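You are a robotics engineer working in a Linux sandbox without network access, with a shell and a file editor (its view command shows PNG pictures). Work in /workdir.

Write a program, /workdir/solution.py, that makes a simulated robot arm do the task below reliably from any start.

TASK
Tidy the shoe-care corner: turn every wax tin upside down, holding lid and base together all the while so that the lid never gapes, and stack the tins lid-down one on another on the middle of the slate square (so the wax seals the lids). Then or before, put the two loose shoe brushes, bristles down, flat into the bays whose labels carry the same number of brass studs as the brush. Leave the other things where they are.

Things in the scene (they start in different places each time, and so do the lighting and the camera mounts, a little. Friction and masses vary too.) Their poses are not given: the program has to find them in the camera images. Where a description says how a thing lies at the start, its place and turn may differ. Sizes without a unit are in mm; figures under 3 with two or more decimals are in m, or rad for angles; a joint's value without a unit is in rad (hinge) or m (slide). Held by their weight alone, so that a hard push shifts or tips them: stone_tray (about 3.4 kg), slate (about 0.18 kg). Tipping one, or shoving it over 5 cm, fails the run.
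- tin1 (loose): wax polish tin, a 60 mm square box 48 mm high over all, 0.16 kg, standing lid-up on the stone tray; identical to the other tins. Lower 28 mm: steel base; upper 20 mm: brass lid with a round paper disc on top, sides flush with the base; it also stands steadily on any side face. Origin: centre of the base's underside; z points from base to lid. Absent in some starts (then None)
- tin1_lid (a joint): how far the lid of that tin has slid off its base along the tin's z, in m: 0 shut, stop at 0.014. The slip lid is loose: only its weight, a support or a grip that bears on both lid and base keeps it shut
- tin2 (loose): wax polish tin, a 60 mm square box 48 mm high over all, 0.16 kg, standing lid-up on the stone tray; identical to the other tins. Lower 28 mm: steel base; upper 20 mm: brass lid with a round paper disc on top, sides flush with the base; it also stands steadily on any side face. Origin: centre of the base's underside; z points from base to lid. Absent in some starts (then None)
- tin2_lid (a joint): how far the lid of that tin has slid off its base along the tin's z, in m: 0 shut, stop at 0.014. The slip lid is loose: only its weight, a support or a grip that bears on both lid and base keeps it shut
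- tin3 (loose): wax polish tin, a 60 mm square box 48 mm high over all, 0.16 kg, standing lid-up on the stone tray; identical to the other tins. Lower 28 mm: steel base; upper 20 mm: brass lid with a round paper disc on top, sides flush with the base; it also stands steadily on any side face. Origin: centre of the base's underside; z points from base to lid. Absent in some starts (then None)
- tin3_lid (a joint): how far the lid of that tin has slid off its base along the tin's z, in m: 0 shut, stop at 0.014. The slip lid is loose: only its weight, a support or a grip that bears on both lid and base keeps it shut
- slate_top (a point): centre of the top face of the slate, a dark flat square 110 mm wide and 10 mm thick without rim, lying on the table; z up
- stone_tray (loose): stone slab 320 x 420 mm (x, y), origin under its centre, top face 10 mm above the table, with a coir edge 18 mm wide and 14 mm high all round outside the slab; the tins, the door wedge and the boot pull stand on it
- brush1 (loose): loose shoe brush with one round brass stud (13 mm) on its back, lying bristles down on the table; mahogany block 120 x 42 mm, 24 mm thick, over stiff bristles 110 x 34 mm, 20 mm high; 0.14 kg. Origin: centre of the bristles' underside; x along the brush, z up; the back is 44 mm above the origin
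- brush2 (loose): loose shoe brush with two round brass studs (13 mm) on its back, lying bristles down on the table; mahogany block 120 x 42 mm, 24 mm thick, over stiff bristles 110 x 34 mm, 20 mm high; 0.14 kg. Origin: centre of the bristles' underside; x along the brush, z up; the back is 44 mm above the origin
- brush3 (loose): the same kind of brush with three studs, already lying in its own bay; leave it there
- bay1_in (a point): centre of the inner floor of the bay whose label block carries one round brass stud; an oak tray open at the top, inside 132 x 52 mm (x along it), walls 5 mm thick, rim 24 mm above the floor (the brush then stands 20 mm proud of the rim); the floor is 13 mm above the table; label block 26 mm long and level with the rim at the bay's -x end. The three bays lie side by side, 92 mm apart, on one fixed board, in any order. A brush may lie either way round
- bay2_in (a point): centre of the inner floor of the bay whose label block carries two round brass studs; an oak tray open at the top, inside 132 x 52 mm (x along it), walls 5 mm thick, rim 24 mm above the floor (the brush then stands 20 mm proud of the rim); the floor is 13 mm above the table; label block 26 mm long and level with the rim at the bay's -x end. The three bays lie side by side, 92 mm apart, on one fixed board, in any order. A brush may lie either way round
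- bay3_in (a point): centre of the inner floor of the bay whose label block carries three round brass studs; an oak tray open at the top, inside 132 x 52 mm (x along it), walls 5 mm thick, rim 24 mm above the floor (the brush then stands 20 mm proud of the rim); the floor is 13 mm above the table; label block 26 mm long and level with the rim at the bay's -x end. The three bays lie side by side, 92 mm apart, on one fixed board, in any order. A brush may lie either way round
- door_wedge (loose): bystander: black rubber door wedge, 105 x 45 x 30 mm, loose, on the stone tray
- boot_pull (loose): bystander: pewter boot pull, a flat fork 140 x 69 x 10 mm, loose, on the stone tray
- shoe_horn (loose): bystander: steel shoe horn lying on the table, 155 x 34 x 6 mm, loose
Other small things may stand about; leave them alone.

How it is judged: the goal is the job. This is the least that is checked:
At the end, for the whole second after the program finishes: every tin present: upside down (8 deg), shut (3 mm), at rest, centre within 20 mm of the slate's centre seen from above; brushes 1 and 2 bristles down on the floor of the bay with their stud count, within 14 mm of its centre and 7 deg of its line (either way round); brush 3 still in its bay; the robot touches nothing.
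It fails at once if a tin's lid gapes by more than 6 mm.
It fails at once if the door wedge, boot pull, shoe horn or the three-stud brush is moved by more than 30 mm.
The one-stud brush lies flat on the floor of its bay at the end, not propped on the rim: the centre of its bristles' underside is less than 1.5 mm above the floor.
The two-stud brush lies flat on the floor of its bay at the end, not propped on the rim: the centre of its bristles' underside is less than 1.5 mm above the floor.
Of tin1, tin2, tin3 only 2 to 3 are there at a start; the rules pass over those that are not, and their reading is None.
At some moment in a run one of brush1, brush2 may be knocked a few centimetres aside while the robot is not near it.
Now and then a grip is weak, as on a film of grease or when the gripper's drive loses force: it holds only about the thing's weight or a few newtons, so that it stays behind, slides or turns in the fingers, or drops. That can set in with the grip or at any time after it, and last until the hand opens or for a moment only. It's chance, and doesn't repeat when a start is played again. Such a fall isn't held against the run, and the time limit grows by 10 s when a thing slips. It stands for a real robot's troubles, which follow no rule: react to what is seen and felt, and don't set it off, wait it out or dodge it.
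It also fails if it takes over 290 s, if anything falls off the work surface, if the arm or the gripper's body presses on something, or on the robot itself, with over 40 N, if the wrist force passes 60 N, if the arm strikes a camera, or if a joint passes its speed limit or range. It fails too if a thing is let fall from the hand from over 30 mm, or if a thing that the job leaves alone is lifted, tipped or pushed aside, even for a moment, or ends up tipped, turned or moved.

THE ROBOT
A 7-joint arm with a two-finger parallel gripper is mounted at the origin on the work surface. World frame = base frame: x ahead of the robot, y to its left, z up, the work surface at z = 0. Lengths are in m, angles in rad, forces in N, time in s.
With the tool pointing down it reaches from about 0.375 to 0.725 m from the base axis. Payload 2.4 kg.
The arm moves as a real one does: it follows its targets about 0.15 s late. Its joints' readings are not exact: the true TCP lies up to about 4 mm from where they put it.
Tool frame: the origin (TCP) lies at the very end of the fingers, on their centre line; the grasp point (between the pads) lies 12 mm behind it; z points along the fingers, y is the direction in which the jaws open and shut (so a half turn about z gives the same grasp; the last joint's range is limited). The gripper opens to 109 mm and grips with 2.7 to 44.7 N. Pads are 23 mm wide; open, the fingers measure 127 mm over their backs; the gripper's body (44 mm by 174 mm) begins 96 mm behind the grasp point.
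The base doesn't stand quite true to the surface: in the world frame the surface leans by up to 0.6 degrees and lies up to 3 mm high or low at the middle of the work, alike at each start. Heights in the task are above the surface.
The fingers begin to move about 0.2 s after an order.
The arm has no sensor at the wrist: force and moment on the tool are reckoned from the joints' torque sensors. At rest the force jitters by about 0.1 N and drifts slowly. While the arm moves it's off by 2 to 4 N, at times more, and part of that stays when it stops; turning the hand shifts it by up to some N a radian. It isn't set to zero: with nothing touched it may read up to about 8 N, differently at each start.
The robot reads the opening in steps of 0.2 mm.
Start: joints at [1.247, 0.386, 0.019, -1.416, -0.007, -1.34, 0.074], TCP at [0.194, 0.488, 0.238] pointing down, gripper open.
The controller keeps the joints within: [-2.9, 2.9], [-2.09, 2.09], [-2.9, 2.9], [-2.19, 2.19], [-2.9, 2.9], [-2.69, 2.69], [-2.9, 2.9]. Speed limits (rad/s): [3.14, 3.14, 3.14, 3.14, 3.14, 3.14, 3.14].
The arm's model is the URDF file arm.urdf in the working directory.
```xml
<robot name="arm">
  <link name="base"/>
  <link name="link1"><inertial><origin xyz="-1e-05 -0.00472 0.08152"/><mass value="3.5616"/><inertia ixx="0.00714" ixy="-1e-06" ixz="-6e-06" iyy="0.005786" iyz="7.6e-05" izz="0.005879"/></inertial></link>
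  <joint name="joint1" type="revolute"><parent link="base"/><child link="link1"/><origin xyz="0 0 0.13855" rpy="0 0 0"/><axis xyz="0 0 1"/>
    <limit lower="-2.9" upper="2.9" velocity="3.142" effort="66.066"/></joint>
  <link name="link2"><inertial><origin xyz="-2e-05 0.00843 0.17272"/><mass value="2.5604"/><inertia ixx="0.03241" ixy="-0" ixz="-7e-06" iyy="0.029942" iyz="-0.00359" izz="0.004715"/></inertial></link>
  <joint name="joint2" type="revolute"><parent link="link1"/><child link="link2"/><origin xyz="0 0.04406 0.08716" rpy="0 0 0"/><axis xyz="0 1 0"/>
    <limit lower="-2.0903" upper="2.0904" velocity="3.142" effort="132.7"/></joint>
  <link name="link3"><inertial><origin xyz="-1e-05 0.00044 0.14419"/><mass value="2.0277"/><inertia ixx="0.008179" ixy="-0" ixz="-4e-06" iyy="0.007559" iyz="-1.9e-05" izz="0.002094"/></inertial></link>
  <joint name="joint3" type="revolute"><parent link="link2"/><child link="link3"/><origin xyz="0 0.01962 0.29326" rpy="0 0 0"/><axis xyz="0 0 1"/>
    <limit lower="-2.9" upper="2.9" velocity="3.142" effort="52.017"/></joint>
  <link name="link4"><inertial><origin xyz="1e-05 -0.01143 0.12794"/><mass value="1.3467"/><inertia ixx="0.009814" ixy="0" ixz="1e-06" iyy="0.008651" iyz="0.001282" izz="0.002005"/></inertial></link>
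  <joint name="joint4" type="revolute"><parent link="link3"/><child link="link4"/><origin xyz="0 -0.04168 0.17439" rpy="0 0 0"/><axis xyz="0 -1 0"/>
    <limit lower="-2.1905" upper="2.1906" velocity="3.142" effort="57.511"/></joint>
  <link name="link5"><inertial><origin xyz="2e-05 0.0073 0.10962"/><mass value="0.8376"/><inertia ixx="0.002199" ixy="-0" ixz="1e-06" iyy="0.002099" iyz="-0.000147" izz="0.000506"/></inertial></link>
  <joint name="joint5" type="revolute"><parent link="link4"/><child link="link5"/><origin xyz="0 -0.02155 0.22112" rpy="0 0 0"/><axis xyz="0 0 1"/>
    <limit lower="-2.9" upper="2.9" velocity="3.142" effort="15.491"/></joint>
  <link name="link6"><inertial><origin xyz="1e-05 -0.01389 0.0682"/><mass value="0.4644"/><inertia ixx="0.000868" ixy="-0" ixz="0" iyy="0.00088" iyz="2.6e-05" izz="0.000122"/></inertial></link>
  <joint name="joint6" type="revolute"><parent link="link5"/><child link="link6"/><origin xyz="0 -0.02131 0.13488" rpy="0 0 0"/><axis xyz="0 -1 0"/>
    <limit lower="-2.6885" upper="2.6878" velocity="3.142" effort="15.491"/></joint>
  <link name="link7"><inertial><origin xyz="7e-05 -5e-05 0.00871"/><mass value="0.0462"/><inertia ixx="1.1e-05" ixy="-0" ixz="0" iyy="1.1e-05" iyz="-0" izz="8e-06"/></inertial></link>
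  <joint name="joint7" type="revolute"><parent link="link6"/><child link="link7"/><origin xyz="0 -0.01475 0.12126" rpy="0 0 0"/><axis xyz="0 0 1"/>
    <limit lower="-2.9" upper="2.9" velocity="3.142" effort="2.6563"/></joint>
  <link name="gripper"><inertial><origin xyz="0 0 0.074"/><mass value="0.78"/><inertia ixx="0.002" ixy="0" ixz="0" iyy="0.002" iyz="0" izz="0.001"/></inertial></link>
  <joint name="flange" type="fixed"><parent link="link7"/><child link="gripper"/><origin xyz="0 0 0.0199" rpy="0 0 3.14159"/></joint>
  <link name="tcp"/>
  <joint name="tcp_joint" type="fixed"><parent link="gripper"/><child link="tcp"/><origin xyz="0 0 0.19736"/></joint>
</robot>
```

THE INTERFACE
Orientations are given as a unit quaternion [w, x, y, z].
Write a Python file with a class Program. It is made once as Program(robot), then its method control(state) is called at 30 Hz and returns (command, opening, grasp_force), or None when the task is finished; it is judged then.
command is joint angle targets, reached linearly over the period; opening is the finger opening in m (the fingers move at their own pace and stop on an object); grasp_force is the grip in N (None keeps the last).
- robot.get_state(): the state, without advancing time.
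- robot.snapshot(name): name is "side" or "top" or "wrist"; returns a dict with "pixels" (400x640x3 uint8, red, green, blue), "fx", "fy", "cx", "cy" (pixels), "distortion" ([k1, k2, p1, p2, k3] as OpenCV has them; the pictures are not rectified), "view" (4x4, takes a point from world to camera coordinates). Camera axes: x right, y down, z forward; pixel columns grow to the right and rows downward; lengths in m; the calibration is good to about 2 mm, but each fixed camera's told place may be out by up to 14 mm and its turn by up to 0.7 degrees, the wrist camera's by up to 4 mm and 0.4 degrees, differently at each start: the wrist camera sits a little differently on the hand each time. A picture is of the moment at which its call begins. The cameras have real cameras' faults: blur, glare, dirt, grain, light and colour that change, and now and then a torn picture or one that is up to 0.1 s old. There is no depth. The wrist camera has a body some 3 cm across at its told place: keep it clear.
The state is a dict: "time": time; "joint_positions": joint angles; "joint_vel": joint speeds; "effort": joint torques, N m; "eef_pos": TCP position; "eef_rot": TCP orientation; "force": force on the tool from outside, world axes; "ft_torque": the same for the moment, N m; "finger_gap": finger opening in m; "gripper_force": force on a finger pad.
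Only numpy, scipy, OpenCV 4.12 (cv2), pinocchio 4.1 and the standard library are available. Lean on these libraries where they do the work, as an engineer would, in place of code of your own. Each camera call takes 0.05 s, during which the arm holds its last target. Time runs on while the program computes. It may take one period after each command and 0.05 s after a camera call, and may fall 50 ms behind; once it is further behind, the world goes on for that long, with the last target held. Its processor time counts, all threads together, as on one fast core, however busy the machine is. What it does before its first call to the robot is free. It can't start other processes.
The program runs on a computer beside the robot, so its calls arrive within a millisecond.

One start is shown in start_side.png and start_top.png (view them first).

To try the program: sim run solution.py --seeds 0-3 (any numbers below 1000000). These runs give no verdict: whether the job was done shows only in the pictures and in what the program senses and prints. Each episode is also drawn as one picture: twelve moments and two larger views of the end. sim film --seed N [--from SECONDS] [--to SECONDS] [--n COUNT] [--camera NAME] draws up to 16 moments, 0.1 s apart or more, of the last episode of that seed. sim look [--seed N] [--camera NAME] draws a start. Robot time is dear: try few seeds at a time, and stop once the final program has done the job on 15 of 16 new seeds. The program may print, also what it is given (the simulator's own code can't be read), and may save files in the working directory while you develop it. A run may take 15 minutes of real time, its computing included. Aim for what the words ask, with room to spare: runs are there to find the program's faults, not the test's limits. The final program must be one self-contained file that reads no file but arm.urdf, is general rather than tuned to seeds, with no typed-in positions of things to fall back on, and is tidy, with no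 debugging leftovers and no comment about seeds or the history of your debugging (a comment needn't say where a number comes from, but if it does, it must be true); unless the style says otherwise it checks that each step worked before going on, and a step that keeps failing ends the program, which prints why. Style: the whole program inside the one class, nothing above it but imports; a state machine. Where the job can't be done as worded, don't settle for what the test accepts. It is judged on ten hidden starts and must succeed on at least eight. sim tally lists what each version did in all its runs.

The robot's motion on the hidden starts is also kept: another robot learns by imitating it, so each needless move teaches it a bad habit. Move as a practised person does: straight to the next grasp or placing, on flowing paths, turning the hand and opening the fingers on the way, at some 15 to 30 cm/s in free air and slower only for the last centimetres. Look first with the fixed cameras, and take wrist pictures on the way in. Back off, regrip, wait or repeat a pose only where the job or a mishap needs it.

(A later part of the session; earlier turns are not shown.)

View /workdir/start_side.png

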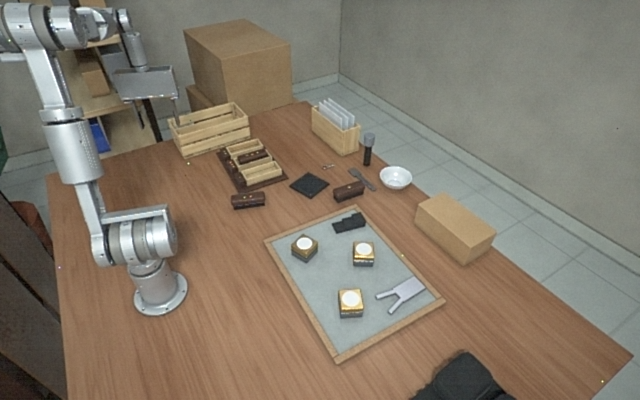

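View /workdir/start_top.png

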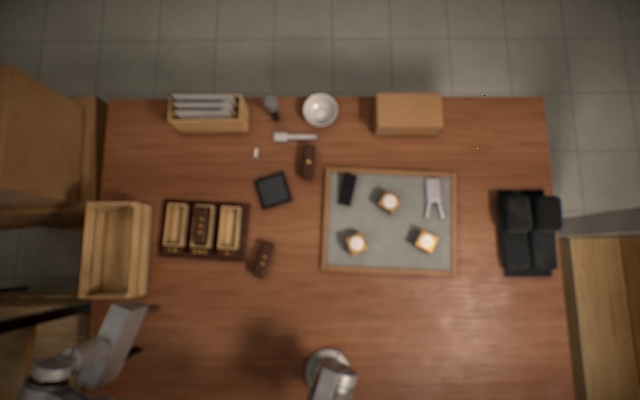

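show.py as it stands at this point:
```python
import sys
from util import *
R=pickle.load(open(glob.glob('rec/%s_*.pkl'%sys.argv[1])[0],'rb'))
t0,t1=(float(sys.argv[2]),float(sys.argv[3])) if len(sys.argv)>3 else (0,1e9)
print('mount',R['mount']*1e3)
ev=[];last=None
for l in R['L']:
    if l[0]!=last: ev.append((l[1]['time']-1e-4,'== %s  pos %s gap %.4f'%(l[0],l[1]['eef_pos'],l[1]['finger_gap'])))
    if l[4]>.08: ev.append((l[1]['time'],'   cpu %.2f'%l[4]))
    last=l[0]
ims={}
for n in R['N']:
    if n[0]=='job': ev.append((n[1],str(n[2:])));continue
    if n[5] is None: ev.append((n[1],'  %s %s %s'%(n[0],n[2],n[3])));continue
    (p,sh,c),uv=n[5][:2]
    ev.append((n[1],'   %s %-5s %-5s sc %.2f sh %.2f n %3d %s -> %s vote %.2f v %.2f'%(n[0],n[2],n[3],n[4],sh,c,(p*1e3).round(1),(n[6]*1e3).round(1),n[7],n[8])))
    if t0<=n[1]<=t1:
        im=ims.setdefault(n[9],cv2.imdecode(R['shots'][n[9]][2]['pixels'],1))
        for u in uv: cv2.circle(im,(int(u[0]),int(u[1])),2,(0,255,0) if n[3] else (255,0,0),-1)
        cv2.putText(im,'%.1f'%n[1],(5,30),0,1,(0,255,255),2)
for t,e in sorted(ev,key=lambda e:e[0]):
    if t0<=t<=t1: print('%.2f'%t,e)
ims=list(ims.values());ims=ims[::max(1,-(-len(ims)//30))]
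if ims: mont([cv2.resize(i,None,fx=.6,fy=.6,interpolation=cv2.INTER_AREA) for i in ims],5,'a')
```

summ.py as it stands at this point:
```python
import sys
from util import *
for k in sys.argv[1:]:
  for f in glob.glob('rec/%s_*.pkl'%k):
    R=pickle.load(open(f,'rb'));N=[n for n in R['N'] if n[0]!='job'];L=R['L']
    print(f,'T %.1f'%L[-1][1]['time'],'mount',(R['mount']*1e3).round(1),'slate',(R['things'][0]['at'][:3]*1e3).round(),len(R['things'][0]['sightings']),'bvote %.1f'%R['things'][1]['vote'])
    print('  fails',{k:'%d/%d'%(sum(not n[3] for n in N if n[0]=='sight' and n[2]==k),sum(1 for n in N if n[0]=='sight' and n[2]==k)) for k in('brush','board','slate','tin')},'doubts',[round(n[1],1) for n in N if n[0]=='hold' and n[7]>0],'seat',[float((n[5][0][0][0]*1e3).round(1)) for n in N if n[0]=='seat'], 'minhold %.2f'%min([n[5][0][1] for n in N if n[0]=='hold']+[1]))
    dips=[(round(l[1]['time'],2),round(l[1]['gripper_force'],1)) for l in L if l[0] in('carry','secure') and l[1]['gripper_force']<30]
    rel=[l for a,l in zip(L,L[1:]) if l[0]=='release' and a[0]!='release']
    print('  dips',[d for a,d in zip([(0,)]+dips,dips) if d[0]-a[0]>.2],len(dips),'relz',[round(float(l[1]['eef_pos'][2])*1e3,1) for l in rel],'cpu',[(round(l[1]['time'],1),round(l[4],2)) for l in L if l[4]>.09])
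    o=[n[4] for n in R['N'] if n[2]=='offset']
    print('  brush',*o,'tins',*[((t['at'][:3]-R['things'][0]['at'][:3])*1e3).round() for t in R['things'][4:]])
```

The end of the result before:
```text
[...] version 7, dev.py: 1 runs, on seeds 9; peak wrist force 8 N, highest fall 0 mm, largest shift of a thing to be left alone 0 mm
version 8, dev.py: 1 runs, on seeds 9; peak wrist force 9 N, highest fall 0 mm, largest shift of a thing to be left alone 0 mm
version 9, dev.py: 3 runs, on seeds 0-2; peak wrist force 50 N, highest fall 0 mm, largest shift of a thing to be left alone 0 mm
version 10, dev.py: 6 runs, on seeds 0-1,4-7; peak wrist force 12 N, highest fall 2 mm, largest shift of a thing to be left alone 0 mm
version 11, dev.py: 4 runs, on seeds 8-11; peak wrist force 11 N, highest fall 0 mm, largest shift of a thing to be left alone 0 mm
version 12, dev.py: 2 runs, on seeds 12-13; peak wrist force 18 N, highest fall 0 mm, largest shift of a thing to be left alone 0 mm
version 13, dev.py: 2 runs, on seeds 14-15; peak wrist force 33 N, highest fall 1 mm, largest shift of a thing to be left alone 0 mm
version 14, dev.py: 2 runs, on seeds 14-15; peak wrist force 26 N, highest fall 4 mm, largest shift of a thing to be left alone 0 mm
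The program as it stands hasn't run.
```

```bash
cd /workdir && sed -n 1165,1266p solution.py; python show.py 21 6 30
```

View /workdir/pics/film_37_14.png

```text
            self.cover(pic, self.board_faces([]), self.pose_of(self.board), 1)
        return self.find(pics, self.brush_faces(1), np.eye(4), np.radians(range(0, 180, 15)), 0.005, self.TABLE,
                         count, allowed=lambda xy: ~self.on_tray(xy, 0.02))

    def thing(self, kind, guess, z=0.0, pitch=0.0):
        """What is known of one thing. at is its x, y, z, yaw; sightings are the wrist camera's fits."""
        return SimpleNamespace(kind=kind, at=np.array([guess[0], guess[1], z, guess[2]]), pitch=pitch, sightings=[],
                               known=False, home=guess[:2], vote=0.0, failures=0, done=False)

    def pose_of(self, thing):
        return self.frame(*thing.at, thing.pitch)

    # ------------------------------------------------------------------ shapes

    @staticmethod
    def frame(x=0.0, y=0.0, z=0.0, yaw=0.0, pitch=0.0, roll=0.0):
        pose = np.eye(4)
        pose[:3, :3] = pin.rpy.rpyToMatrix(float(roll), float(pitch), float(yaw))
        pose[:3, 3] = x, y, z
        return pose

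    @staticmethod
    def apply(pose, points):
        return points @ pose[:3, :3].T + pose[:3, 3]

    @staticmethod
    def wrap(angle, period=2 * np.pi):
        return (angle + period / 2) % period - period / 2

    @staticmethod
    def plate(length, width, z, colour, x=0.0, y=0.0):
        """A level rectangle, as a list of one (corners, colour) face."""
        signs = np.array([[1, 1, 0], [-1, 1, 0], [-1, -1, 0], [1, -1, 0]])
        return [(signs * [length / 2, width / 2, 0] + [x, y, z], colour)]

    @staticmethod
    def disc(diameter, z, colour, x=0.0, y=0.0):
        a = np.arange(16) * np.pi / 8
        return [(np.c_[np.cos(a), np.sin(a), 0 * a] * diameter / 2 + [x, y, z], colour)]

    def walls(self, length, width, z0, z1, colour, x=0.0, y=0.0):
        low, high = (self.plate(length, width, z, colour, x, y)[0][0] for z in (z0, z1))
        return [(np.array([low[i - 1], low[i], high[i], high[i - 1]]), colour) for i in range(4)]

    def block(self, length, width, z0, z1, colour, x=0.0, y=0.0):
        shade = tuple(0.75 * c for c in colour)
        return self.walls(length, width, z0, z1, shade, x, y) + self.plate(length, width, z1, colour, x, y)

    def brush_studs(self, count, y=0.0, z=0.0):
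        return [face for i in range(count)
                for face in self.disc(0.013, z + 0.045, self.BRASS, (i - (count - 1) / 2) * 0.022, y)]

    def brush_faces(self, count, y=0.0, z=0.0):
        return (self.walls(0.110, 0.034, z, z + 0.020, self.BRISTLE, y=y)
                + self.block(0.120, 0.042, z + 0.020, z + 0.044, self.MAHOGANY, y=y)
                + self.brush_studs(count, y, z))

    def label_faces(self, count):
        studs = [face for i in range(count)
                 for face in self.disc(0.013, 0.038, self.BRASS, 0.0, (i - (count - 1) / 2) * 0.0175)]
        return self.plate(0.014, 0.052, 0.037, self.MAHOGANY) + studs

    def board_faces(self, filled):
        """The board about its middle bay, with a brush in each of the slots named."""
        faces = self.block(0.188, 0.276, 0.0, 0.009, self.WALNUT, x=-0.013)
        for slot in (-1, 0, 1):
            y = slot * self.BAY_PITCH
            faces += self.block(0.026, 0.062, 0.009, 0.037, self.MAHOGANY, self.LABEL_X, y)
            faces += self.block(0.142, 0.062, 0.009, 0.037, self.OAK, y=y)
            faces += self.plate(0.132, 0.052, 0.037, self.WALNUT if slot in filled else self.OAK_FLOOR, y=y)
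            if slot in filled:
                faces += self.brush_faces(2, y, self.BAY_FLOOR)[4:]
        return faces

    def tin_faces(self, inset=0.0):
        """The tin about its centre, z from base to lid. inset allows for its rounded edges."""
        base, lid, end = 0.060 - 2 * inset, 0.060 - 3 * inset, 0.024 - inset
        underside = [(self.plate(base, base, -end, None)[0][0][::-1], self.STEEL)]
        return (underside + self.walls(base, base, -end, 0.004 - inset, self.STEEL)
                + self.block(lid, lid, 0.004 + inset / 2, end, self.BRASS) + self.disc(0.048, 0.024, self.PAPER))

    @staticmethod
    def outline(faces, spacing, solid=False, inside=(0, 0, 0)):
        """Points along the faces' edges. Each comes with four vectors:

        the edge's direction; the face's normal; the normal of the face beyond, at the outer edges of
        a solid box about the origin; and which tones rise on stepping into the face, if that is known.
        """
        rows = []
        for corners, _ in faces:
            normal = np.cross(corners[1] - corners[0], corners[2] - corners[1])
            normal /= np.linalg.norm(normal)
            for a, b in zip(corners, np.roll(corners, -1, axis=0)):
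                length = np.linalg.norm(b - a)
                along, count = (b - a) / length, max(1, round(length / spacing))
                outward = np.cross(along, normal)
                beyond = outward * (solid and a @ outward > 0.008)
                rows += [[a + (b - a) * (i + 0.5) / count, along, normal, beyond, inside] for i in range(count)]
        return np.array(rows).transpose(1, 0, 2)

    def build_shapes(self):
        self.faces = {
mount [-2.2026  0.872  -1.5345]
6.14    hold brush True  sc 0.00 sh 0.84 n  32 [ 0.1 -0.1 -2.1] -> [-0.3 -0.  -0. ] vote 0.00 v 34.93
6.36    hold brush True  sc 0.00 sh 0.88 n  32 [ 0.2 -0.  -1.7] -> [-0.3 -0.  -0. ] vote 0.00 v 34.93
6.58    hold brush True  sc 0.00 sh 0.88 n  32 [ 0.4  0.  -0.9] -> [-0.3 -0.  -0. ] vote 0.00 v 34.93
6.79    hold brush True  sc 0.00 sh 0.81 n  32 [ 0.5  0.1 -2. ] -> [-0.3 -0.  -0. ] vote 0.00 v 34.93
6.79    sight board True  sc 0.00 sh 0.85 n  55 [483.9 424.6  64.6] -> [486.8 426.9   0.   37.8] vote 1.23 v 0.25
7.01    hold brush True  sc 0.00 sh 0.84 n  32 [ 0.3  0.  -2.3] -> [-0.3 -0.  -0. ] vote 0.00 v 34.93
7.01    sight board True  sc 0.00 sh 0.68 n  65 [485.1 425.1  47.9] -> [485.2 425.4   0.   48.9] vote 1.23 v 0.19
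7.22    hold brush True  sc 0.00 sh 0.78 n  32 [-0.7 -0.4 -4.9] -> [-0.3 -0.  -0. ] vote 0.00 v 34.93
7.22    sight board True  sc 0.00 sh 0.92 n  74 [486.8 423.6  47.2] -> [486.4 423.9   0.   47.4] vote 1.23 v 0.05
7.57 == release  pos [0.4911 0.3443 0.069 ] gap 0.0418
7.94    sight board True  sc 0.00 sh 0.81 n  52 [486.5 423.9  33.6] -> [486.4 424.    0.   41.1] vote 1.23 v 0.03
7.94    sight brush False sc 0.00 sh 0.33 n  39 [  484.6   327.6 -3080.8] -> [  490.8   344.3    13.  -3094.4] vote 3.71 v 0.03
8.03    sight board True  sc 0.00 sh 0.83 n  63 [486.4 423.8  37.5] -> [486.3 423.9   0.   39.6] vote 1.23 v 0.02
8.03   sight brush False
8.11 == recover  pos [0.4918 0.3414 0.0684] gap 0.0677
8.11    sight board True  sc 0.00 sh 0.86 n  57 [486.5 423.8  34.2] -> [486.4 423.8   0.   37.3] vote 1.23 v 0.01
8.11   sight brush False
9.06    cpu 0.12
9.06    ident brush True  sc 0.00 sh 0.00 n   0 [  394.6   307.5     0.  -1908.3] -> [  394.6   307.5     0.  -1908.3] vote 0.00 v 0.00
9.97 == approach  pos [0.5095 0.2919 0.1731] gap 0.1089
9.97    cpu 0.11
9.97    ident brush True  sc 0.00 sh 0.00 n   0 [  493.5   318.4    10.  -3083.7] -> [  493.5   318.4    10.  -3083.7] vote 0.00 v 0.00
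9.97 ('brush', 'bay', array([ 0.493,  0.318,  0.01 , -3.084]), array([3., 2., 0.]))
10.06    sight brush True  sc 0.00 sh 0.70 n  56 [  493.6   318.4 -3078.9] -> [  493.6   318.4    10.  -3078.9] vote 4.21 v 0.01
10.06    sight board True  sc 0.00 sh 0.82 n 105 [486.  425.3  45.3] -> [486.5 423.9   0.   37.5] vote 1.84 v 0.01
10.28    sight brush True  sc 0.00 sh 0.70 n  56 [  493.2   318.3 -3082.3] -> [  493.5   318.4    10.  -3080.1] vote 4.76 v 0.10
10.49    sight brush True  sc 0.00 sh 0.66 n  56 [  492.7   317.6 -3034. ] -> [  493.3   318.2    10.  -3071.3] vote 5.31 v 0.20
10.57    sight brush True  sc 0.00 sh 0.64 n  56 [  492.9   317.4 -3016.4] -> [  493.3   318.1    10.  -3061.1] vote 5.79 v 0.18
10.79    sight brush True  sc 0.00 sh 0.50 n  56 [  492.7   318.  -3006.8] -> [  493.1   318.1    10.  -3048.3] vote 6.26 v 0.14
11.01    sight brush True  sc 0.00 sh 0.65 n  48 [  494.4   317.6 -2939.8] -> [  493.6   318.     10.  -3012.7] vote 6.70 v 0.10
11.32 == grasp  pos [0.4936 0.3179 0.0471] gap 0.0679
11.76    seat brush True  sc 0.00 sh 0.38 n  45 [4.9] -> [0. 0. 0.] vote 0.00 v 30.58
12.11 == recover  pos [0.4922 0.3192 0.0427] gap 0.0577
13.14    cpu 0.15
13.14    ident brush True  sc 0.00 sh 0.00 n   0 [  500.    317.9    37.  -2890. ] -> [  500.    317.9    37.  -2890. ] vote 0.00 v 0.00
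14.06 == approach  pos [0.5166 0.2674 0.1701] gap 0.1089
14.06    cpu 0.14
14.06    ident brush True  sc 0.00 sh 0.00 n   0 [  501.8   314.     37.  -3107.6] -> [  501.8   314.     37.  -3107.6] vote 0.00 v 0.00
14.06 ('brush', 'bay', array([ 0.495,  0.317,  0.021, -3.108]), array([2., 2., 0.]))
14.14    sight brush True  sc 0.00 sh 0.80 n  56 [  493.7   316.5 -3116.7] -> [  493.7   316.5    20.9 -3116.7] vote 7.13 v 0.00
14.36    sight brush True  sc 0.00 sh 0.68 n  56 [  493.7   316.3 -3103.8] -> [  493.7   316.4    20.9 -3112.5] vote 7.59 v 0.08
14.57    sight brush True  sc 0.00 sh 0.73 n  56 [  493.2   316.6 -3088.8] -> [  493.6   316.4    20.9 -3108.5] vote 8.07 v 0.17
14.72    sight brush True  sc 0.00 sh 0.61 n  56 [  493.6   315.1 -3008.9] -> [  493.6   316.2    20.9 -3093.7] vote 8.53 v 0.19
14.94    sight brush True  sc 0.00 sh 0.52 n  56 [  493.4   315.9 -3170.9] -> [  493.6   316.2    20.9 -3109.5] vote 8.94 v 0.14
15.16    sight brush True  sc 0.00 sh 0.59 n  49 [  494.4   315.4 -2982.3] -> [  493.8   315.9    20.9 -3072.8] vote 9.33 v 0.10
15.47 == grasp  pos [0.494  0.3156 0.058 ] gap 0.0679
15.97    seat brush True  sc 0.00 sh 0.42 n  33 [6.] -> [0. 0. 0.] vote 0.00 v 28.25
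16.42 == recover  pos [0.4922 0.3173 0.054 ] gap 0.0587
17.46    cpu 0.14
17.46    ident brush True  sc 0.00 sh 0.00 n   0 [  491.8   317.4    20.  -3210.1] -> [  491.8   317.4    20.  -3210.1] vote 0.00 v 0.00
18.37 == approach  pos [0.5139 0.2641 0.1811] gap 0.1089
18.38    cpu 0.11
18.38    ident brush True  sc 0.00 sh 0.00 n   0 [  498.8   312.9    37.  -3112.1] -> [  498.8   312.9    37.  -3112.1] vote 0.00 v 0.00
18.38 ('brush', 'bay', array([ 0.491,  0.317,  0.017, -3.112]), array([2., 2., 0.]))
18.46    sight brush True  sc 0.00 sh 0.64 n  56 [  490.7   316.2 -3107.6] -> [  490.7   316.2    16.9 -3107.6] vote 9.74 v 0.00
18.68    sight brush True  sc 0.00 sh 0.66 n  56 [  490.7   316.1 -3097.9] -> [  490.7   316.1    16.9 -3104.4] vote 10.20 v 0.09
18.89    sight brush True  sc 0.00 sh 0.70 n  56 [  490.    316.8 -3095.6] -> [  490.6   316.3    16.9 -3103. ] vote 10.66 v 0.20
19.07    sight brush True  sc 0.00 sh 0.52 n  56 [  490.1   316.4 -3180.5] -> [  490.5   316.3    16.9 -3118.5] vote 11.18 v 0.16
19.29    sight brush True  sc 0.00 sh 0.55 n  56 [  490.4   315.8 -2992.2] -> [  490.5   316.2    16.9 -3089.6] vote 11.54 v 0.14
19.51    sight brush True  sc 0.00 sh 0.62 n  48 [  490.4   315.6 -2967.1] -> [  490.5   315.9    16.9 -3048.6] vote 11.95 v 0.09
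19.82 == grasp  pos [0.491  0.3153 0.0538] gap 0.0679
20.29 == release  pos [0.4887 0.3243 0.0509] gap 0.0418
20.29    seat brush True  sc 0.00 sh 0.31 n  32 [-1.1] -> [0. 0. 0.] vote 0.00 v 31.05
20.74    sight board True  sc 0.00 sh 0.73 n  75 [487.2 423.6  35.8] -> [486.7 423.7   0.   36.6] vote 1.84 v 0.02
20.74    sight brush True  sc 0.00 sh 0.69 n  42 [  486.4   315.  -3126.4] -> [  486.4   315.     13.  -3126.4] vote 12.33 v 0.02
20.74 ('offset', np.False_, array([ -4.3, -16.7]))
20.82    sight board True  sc 0.00 sh 0.75 n  65 [487.2 423.8  34.2] -> [486.8 423.7   0.   35. ] vote 1.84 v 0.01
20.82    sight brush True  sc 0.00 sh 0.66 n  44 [  486.5   315.1 -3125. ] -> [  486.4   315.     13.  -3125.7] vote 12.64 v 0.01
20.82 ('offset', np.False_, array([ -4.2, -16.7]))
20.91 == recover  pos [0.4892 0.3216 0.0503] gap 0.0677
20.91    sight board True  sc 0.00 sh 0.69 n  62 [487.3 423.8  32.7] -> [486.9 423.7   0.   34.7] vote 1.84 v 0.01
20.91    sight brush True  sc 0.00 sh 0.59 n  44 [  486.5   315.2 -3134.2] -> [  486.5   315.1    13.  -3128.9] vote 12.90 v 0.01
20.91 ('offset', np.False_, array([ -4.3, -16.6]))
21.96    cpu 0.14
21.96    ident brush True  sc 0.00 sh 0.00 n   0 [  490.    317.     20.  -3245.1] -> [  490.    317.     20.  -3245.1] vote 0.00 v 0.00
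22.93 == approach  pos [0.508  0.2637 0.1731] gap 0.1089
22.93    cpu 0.18
22.93    ident brush True  sc 0.00 sh 0.00 n   0 [  495.7   312.5    37.  -3108.1] -> [  495.7   312.5    37.  -3108.1] vote 0.00 v 0.00
22.93 ('brush', 'bay', array([ 0.488,  0.317,  0.017, -3.108]), array([2., 2., 0.]))
23.07    sight brush True  sc 0.00 sh 0.68 n  56 [  488.8   316.  -3108.4] -> [  488.8   316.     16.6 -3108.4] vote 13.38 v 0.00
23.28    sight brush True  sc 0.00 sh 0.68 n  56 [  488.9   316.2 -3105.7] -> [  488.8   316.1    16.6 -3107.6] vote 13.89 v 0.08
23.50    sight brush True  sc 0.00 sh 0.75 n  56 [  488.5   316.8 -3098.1] -> [  488.7   316.2    16.6 -3106. ] vote 14.49 v 0.18
23.65    sight brush True  sc 0.00 sh 0.66 n  56 [  488.6   316.  -3146.4] -> [  488.7   316.2    16.6 -3111.9] vote 15.08 v 0.20
23.87    sight brush True  sc 0.00 sh 0.59 n  56 [  488.    317.2 -3020.5] -> [  488.6   316.4    16.6 -3092.6] vote 15.49 v 0.14
24.08    sight brush True  sc 0.00 sh 0.73 n  48 [  488.3   315.5 -2955.4] -> [  488.5   316.1    16.6 -3049.9] vote 15.92 v 0.10
24.40 == grasp  pos [0.489  0.3157 0.0537] gap 0.0679
24.87 == release  pos [0.4864 0.3248 0.0505] gap 0.0405
24.87    seat brush True  sc 0.00 sh 0.22 n  32 [-2.3] -> [0. 0. 0.] vote 0.00 v 31.32
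25.32    sight board True  sc 0.00 sh 0.89 n  79 [487.  423.4  38.8] -> [487.  423.7   0.   35.2] vote 1.84 v 0.01
25.32    sight brush True  sc 0.00 sh 0.64 n  39 [  483.9   314.6 -3114.6] -> [  483.9   314.6    13.  -3114.6] vote 16.28 v 0.01
25.32 ('offset', np.False_, array([ -7. , -16.9]))
25.40    sight board True  sc 0.00 sh 0.93 n  68 [487.2 423.6  37.8] -> [487.2 423.6   0.   35.8] vote 1.84 v 0.01
25.40    sight brush True  sc 0.00 sh 0.58 n  43 [  484.6   315.7 -2949.6] -> [  484.3   315.2    13.  -3035.4] vote 16.64 v 0.01
25.40 ('offset', np.False_, array([ -6.8, -16.3]))
25.48 == recover  pos [0.4867 0.3223 0.0498] gap 0.0677
25.48    sight board True  sc 0.00 sh 0.92 n  66 [487.2 423.7  36.3] -> [487.2 423.7   0.   36. ] vote 1.84 v 0.01
25.48    sight brush True  sc 0.00 sh 0.67 n  43 [  484.2   314.9 -3124.5] -> [  484.2   315.1    13.  -3063.4] vote 16.93 v 0.01
25.48 ('offset', np.False_, array([ -6.8, -16.4]))
26.53    cpu 0.13
26.53    ident brush True  sc 0.00 sh 0.00 n   0 [  487.3   316.7    20.  -2915.2] -> [  487.3   316.7    20.  -2915.2] vote 0.00 v 0.00
27.45 == choose  pos [0.5057 0.2637 0.1731] gap 0.1089
27.45    cpu 0.16
27.45    ident brush True  sc 0.00 sh 0.00 n   0 [  487.5   315.5    20.  -3115.1] -> [  487.5   315.5    20.  -3115.1] vote 0.00 v 0.00
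```

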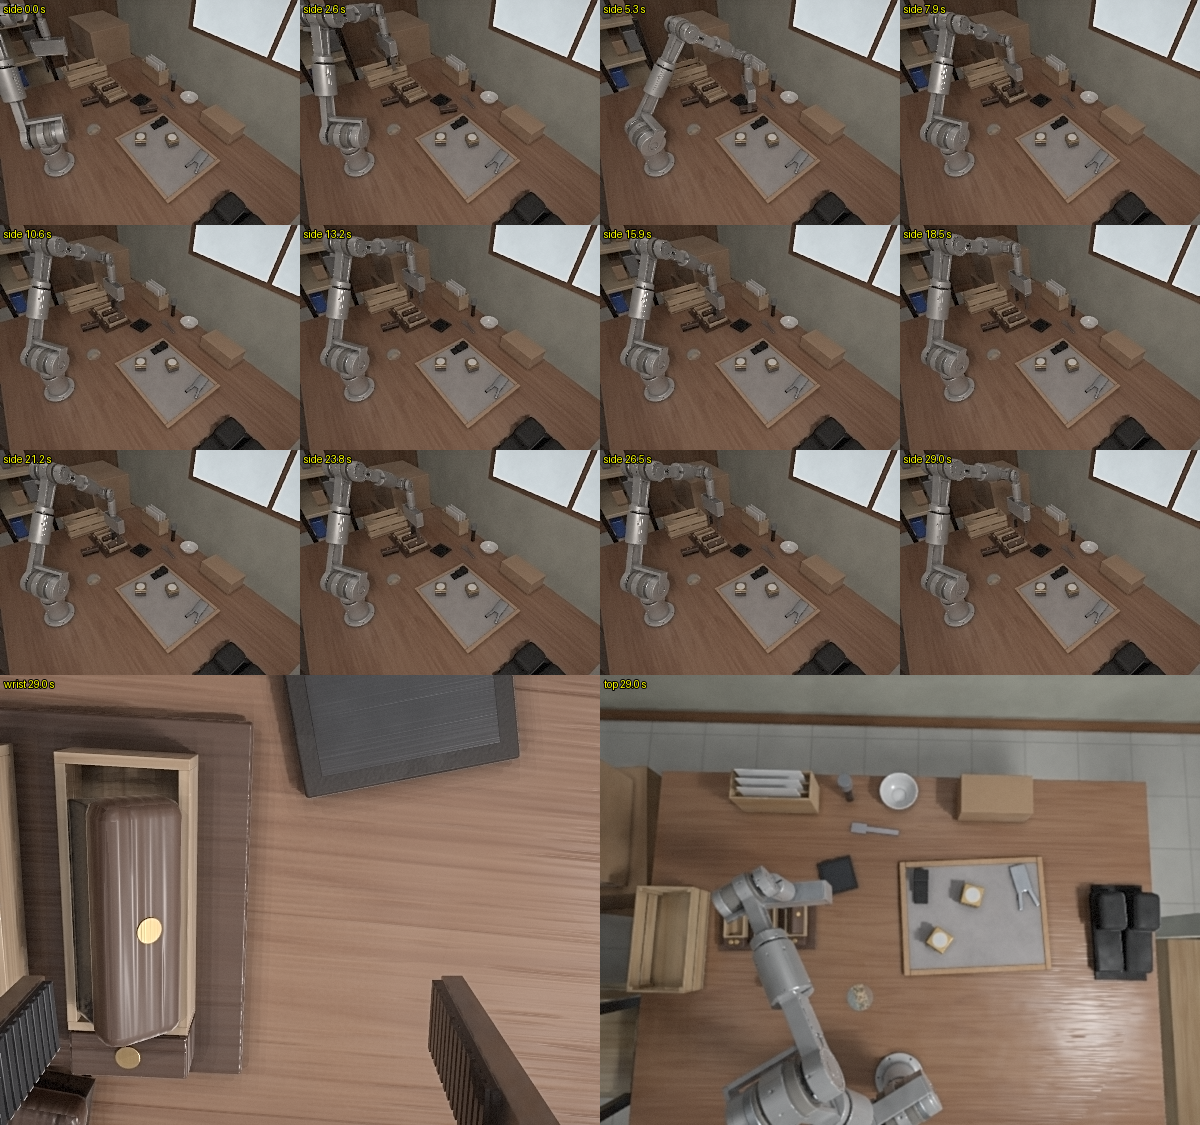

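View /workdir/pics/film_37_15.png

```bash
cd /workdir && python show.py 22 | grep -v "hold brush True\|hold tin   True\|sight .* True" | head -80; python summ.py 13 14 15 16 17 18
```

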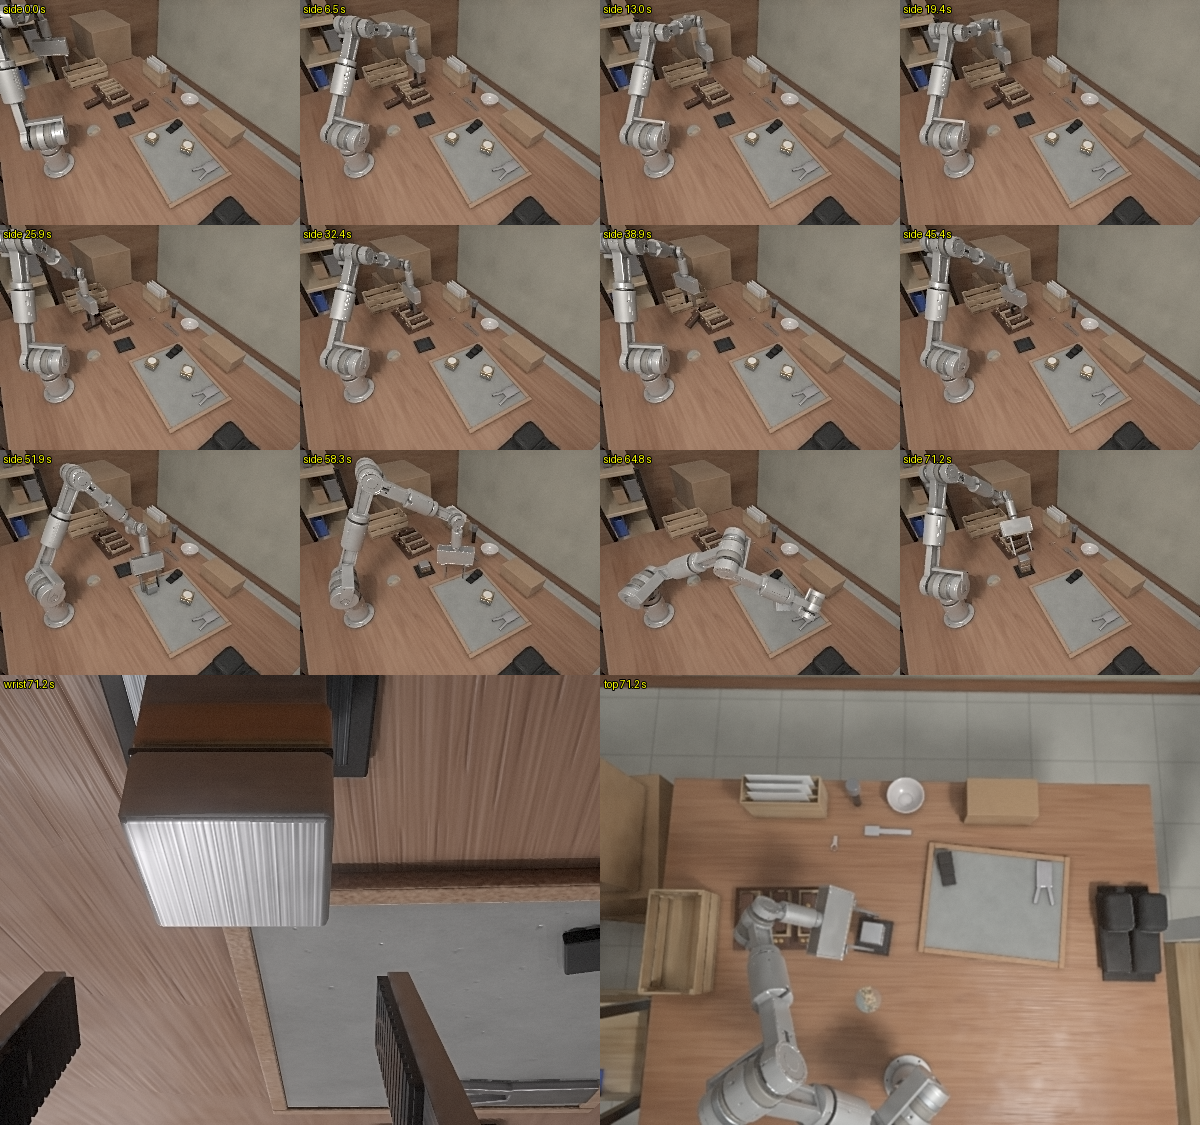

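```text
mount [-0.2055 -3.6981 -3.2637]
0.00    cpu 2.09
0.00 ('brush', 'bay', array([0.572, 0.16 , 0.   , 0.   ]), array([0., 0., 0.]))
2.10   sight board False
2.32   sight board False
4.62 == grasp  pos [0.5802 0.1611 0.037 ] gap 0.0679
5.08 == carry  pos [0.5801 0.1616 0.0331] gap 0.0418
5.08    seat brush True  sc 0.00 sh 0.91 n  34 [-0.2] -> [-0.2 -0.  -0. ] vote 0.00 v 35.00
6.20    sight board False sc 0.00 sh 0.79 n  42 [490.2 407.3  82.9] -> [493.5 408.1   0.    9.6] vote -1.78 v 0.28
7.38 == release  pos [0.4924 0.5125 0.0692] gap 0.0418
7.75    sight brush False sc 0.00 sh 0.35 n  40 [492.3 497.1  43.2] -> [492.2 512.6  13.   24.7] vote 4.68 v 0.03
7.83   sight brush False
7.92 == recover  pos [0.4941 0.5105 0.0689] gap 0.0677
7.92   sight brush False
8.87    cpu 0.15
8.87    ident brush True  sc 0.00 sh 0.00 n   0 [556.8 526.8  37.   34.4] -> [556.8 526.8  37.   34.4] vote 0.00 v 0.00
9.78 == approach  pos [0.4848 0.437  0.1733] gap 0.1089
9.78    cpu 0.16
9.78    ident brush True  sc 0.00 sh 0.00 n   0 [500.  481.   37.   28.9] -> [500.  481.   37.   28.9] vote 0.00 v 0.00
9.78 ('brush', 'bay', array([0.5  , 0.481, 0.037, 0.029]), array([2., 1., 0.]))
11.17 == grasp  pos [0.5012 0.4829 0.0731] gap 0.0679
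11.73    seat brush True  sc 0.00 sh 0.48 n  33 [1.4] -> [0. 0. 0.] vote 0.00 v 2.57
12.38 == recover  pos [0.5021 0.4908 0.0712] gap 0.0558
13.42    cpu 0.14
13.42    ident brush True  sc 0.00 sh 0.00 n   0 [491.3 492.3  20.   19.2] -> [491.3 492.3  20.   19.2] vote 0.00 v 0.00
14.33 == approach  pos [0.5018 0.4203 0.1974] gap 0.1089
14.33    cpu 0.13
14.33    ident brush True  sc 0.00 sh 0.00 n   0 [490.8 485.2  10.   26.8] -> [490.8 485.2  10.   26.8] vote 0.00 v 0.00
14.33 ('brush', 'bay', array([0.491, 0.485, 0.01 , 0.027]), array([2., 1., 0.]))
15.82 == grasp  pos [0.4917 0.4858 0.0475] gap 0.0679
16.25    seat brush True  sc 0.00 sh 0.36 n  44 [-0.8] -> [0. 0. 0.] vote 0.00 v 33.50
16.60 == recover  pos [0.4886 0.4879 0.0428] gap 0.0562
17.63    cpu 0.12
17.63    ident brush True  sc 0.00 sh 0.00 n   0 [489.3 505.2  20.    0.1] -> [489.3 505.2  20.    0.1] vote 0.00 v 0.00
18.55 == approach  pos [0.5009 0.4257 0.1703] gap 0.1089
18.55    cpu 0.15
18.55    ident brush True  sc 0.00 sh 0.00 n   0 [489.5 504.   20.   45.7] -> [489.5 504.   20.   45.7] vote 0.00 v 0.00
18.55 ('brush', 'bay', array([0.488, 0.506, 0.015, 0.046]), array([3., 1., 0.]))
20.08 == grasp  pos [0.4892 0.504  0.053 ] gap 0.0679
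20.55 == carry  pos [0.488  0.5051 0.0478] gap 0.0424
20.55    seat brush True  sc 0.00 sh 0.80 n  35 [0.3] -> [0.3 0.  0. ] vote 0.00 v 34.56
22.13 == release  pos [0.4941 0.5005 0.0477] gap 0.0424
22.50 == approach  pos [0.4921 0.5025 0.047 ] gap 0.0606
22.50 ('offset', np.True_, array([1. , 1.2]))
22.50 ('brush', 'bay', array([0.325, 0.353, 0.   , 0.262]), array([15.,  1.,  0.]))
24.93 == grasp  pos [0.3229 0.3579 0.0388] gap 0.0679
25.40 == carry  pos [0.3225 0.3576 0.0331] gap 0.0418
25.40    seat brush True  sc 0.00 sh 0.96 n  51 [0.5] -> [0.5 0.  0. ] vote 0.00 v 35.00
27.38 == release  pos [0.4851 0.4498 0.0899] gap 0.0418
27.75   sight brush False
27.83   sight brush False
27.92 == recover  pos [0.4849 0.4487 0.0886] gap 0.0677
27.92    sight brush False sc 0.00 sh 0.42 n  65 [473.8 444.9 106.2] -> [485.1 449.7  13.  722.7] vote -1.80 v 0.00
28.80    cpu 0.12
28.80    ident brush True  sc 0.00 sh 0.00 n   0 [ 518.   393.8    0.  -813.2] -> [ 518.   393.8    0.  -813.2] vote 0.00 v 0.00
29.72 == approach  pos [0.5322 0.4194 0.1738] gap 0.1089
29.72    cpu 0.10
29.72    ident brush True  sc 0.00 sh 0.00 n   0 [504.5 408.3  20.   89.9] -> [504.5 408.3  20.   89.9] vote 0.00 v 0.00
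29.72 ('brush', 'bay', array([0.504, 0.408, 0.02 , 0.09 ]), array([5., 1., 0.]))
31.35 == grasp  pos [0.5046 0.4079 0.0571] gap 0.0679
31.82 == carry  pos [0.5045 0.4077 0.0532] gap 0.0416
31.82    seat brush True  sc 0.00 sh 0.98 n  50 [0.7] -> [0.7 0.  0. ] vote 0.00 v 34.77
32.00 == secure  pos [0.5044 0.4078 0.0532] gap 0.0420
32.90 == approach  pos [0.5052 0.4087 0.0531] gap 0.0556
32.90 ('brush', 'bay', array([0.505, 0.408, 0.02 , 0.054]), array([3., 1., 0.]))
33.43 == grasp  pos [0.5049 0.4077 0.0531] gap 0.0679
33.90 == carry  pos [0.5049 0.4071 0.053 ] gap 0.0416
33.90    seat brush True  sc 0.00 sh 1.00 n  50 [-0.] -> [-0. -0. -0.] vote 0.00 v 34.95
34.05 == secure  pos [0.5048 0.407  0.053 ] gap 0.0418
34.95 == approach  pos [0.5057 0.4073 0.053 ] gap 0.0556
34.95 ('brush', 'bay', array([0.505, 0.407, 0.02 , 0.07 ]), array([4., 1., 0.]))
35.48 == grasp  pos [0.5044 0.406  0.0526] gap 0.0679
35.95 == carry  pos [0.5044 0.4063 0.053 ] gap 0.0416
35.95    seat brush True  sc 0.00 sh 0.96 n  50 [-0.] -> [-0. -0. -0.] vote 0.00 v 34.86
37.68 == release  pos [0.366  0.4102 0.0719] gap 0.0416
38.05    sight brush False sc 0.00 sh 0.29 n  62 [  354.8   397.  -1026.2] -> [366.1 410.4  13.  319.8] vote -8.86 v 0.01
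38.13 ('offset', np.False_, array([-140.1,    4.1]))
38.22 == recover  pos [0.3669 0.4088 0.071 ] gap 0.0677
38.22   sight brush False
39.17    cpu 0.08
rec/13_40.pkl T 36.7 mount [-3.9  1.6  1. ] slate [480.  75.   0.] 6 bvote 2.8
  fails {'brush': '0/13', 'board': '2/13', 'slate': '3/9', 'tin': '0/17'} doubts [] seat [-0.5, 0.1, 1.0, 0.1, 0.7, 0.4] minhold 0.90
  dips [] 0 relz [42.3, 44.7, 34.9, 24.3, 35.6, 71.6] cpu [(0.0, 1.63), (36.7, 0.25)]
  brush tins [ 0.  1. 83.] [-0.  1. 35.]
rec/14_38.pkl T 35.6 mount [-1.5 -1.3 -1.5] slate [532. 105.   0.] 8 bvote 2.0
  fails {'brush': '1/13', 'board': '3/14', 'slate': '0/8', 'tin': '0/17'} doubts [] seat [-0.5, -0.1, 0.7, -0.3, 0.9, -0.4] minhold 0.91
  dips [(33.46, 15.7)] 1 relz [42.1, 44.4, 34.7, 24.7, 35.5, 76.0] cpu [(0.0, 1.36), (35.6, 0.17)]
  brush tins [-0. -0. 36.] [-1. -5. 88.]
rec/15_3.pkl T 49.1 mount [-3.2 -2.7  1.1] slate [536.  80.   0.] 6 bvote 2.0
  fails {'brush': '0/15', 'board': '2/22', 'slate': '0/6', 'tin': '0/28'} doubts [] seat [-0.6, -0.1, 0.9, 0.1, -0.4, 0.4, 1.3, 0.2] minhold 0.91
  dips [] 0 relz [41.8, 44.4, 34.8, 24.5, 32.8, 71.4, 34.8, 120.6] cpu [(0.0, 1.38), (49.1, 0.17)]
  brush tins [ -0.   1. 131.] [ 1. -1. 81.] [-1. -1. 35.]
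rec/16_84.pkl T 57.2 mount [-0.4  1.8 -1.7] slate [470. 173.   0.] 16 bvote -3.5
  fails {'brush': '0/14', 'board': '1/12', 'slate': '0/16', 'tin': '0/32'} doubts [] seat [-0.5, -0.2, 0.3, -0.5, 0.6, -0.2, 0.3, -0.1, -0.3, -0.2] minhold 0.81
  dips [(48.02, 15.8), (51.34, 11.1)] 25 relz [42.5, 44.5, 34.4, 24.3, 35.6, 72.0, 32.7, 37.6, 124.7] cpu [(0.0, 1.56), (57.2, 0.15)]
  brush tins [-0. -0. 83.] [  0.  -1. 134.] [-1.  1. 35.]
rec/17_7.pkl T 50.0 mount [ 0.8 -0.3 -3.5] slate [498. 102.   0.] 7 bvote -1.8
  fails {'brush': '0/14', 'board': '3/15', 'slate': '1/8', 'tin': '0/26'} doubts [] seat [-0.2, 0.3, 0.9, 0.3, 0.7, 0.3, 1.1, 0.3] minhold 0.91
  dips [(6.48, 2.7), (19.63, 2.7), (35.2, 2.7), (46.98, 2.7)] 173 relz [42.0, 44.4, 35.1, 23.3, 35.3, 70.4, 35.1, 120.4] cpu [(0.0, 1.45), (11.1, 0.1), (37.3, 0.1), (50.0, 0.19)]
  brush [ 0.8 -1.6] [-0.9  0.7] tins [ 0.  3. 82.] [  1.   2. 130.] [-0. -1. 35.]
rec/18_1.pkl T 55.8 mount [-0.5  2.2 -2.2] slate [477.  92.   0.] 7 bvote 2.9
  fails {'brush': '0/16', 'board': '1/14', 'slate': '0/7', 'tin': '0/26'} doubts [] seat [-0.4, -0.0, -0.3, 0.8, 0.4, 0.5, 0.8, 0.8, 0.6] minhold 0.88
  dips [(6.6, 2.7), (17.83, 2.7), (35.27, 2.7), (47.85, 2.7)] 143 relz [30.1, 42.1, 44.5, 34.8, 22.9, 34.8, 71.1, 35.5, 119.2] cpu [(0.0, 1.49), (55.8, 0.23)]
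  brush [ 1.3 -1.8] [-0.4 -1.4] tins [-0. -0. 34.] [  0.   0. 130.] [-0.  0. 82.]
```

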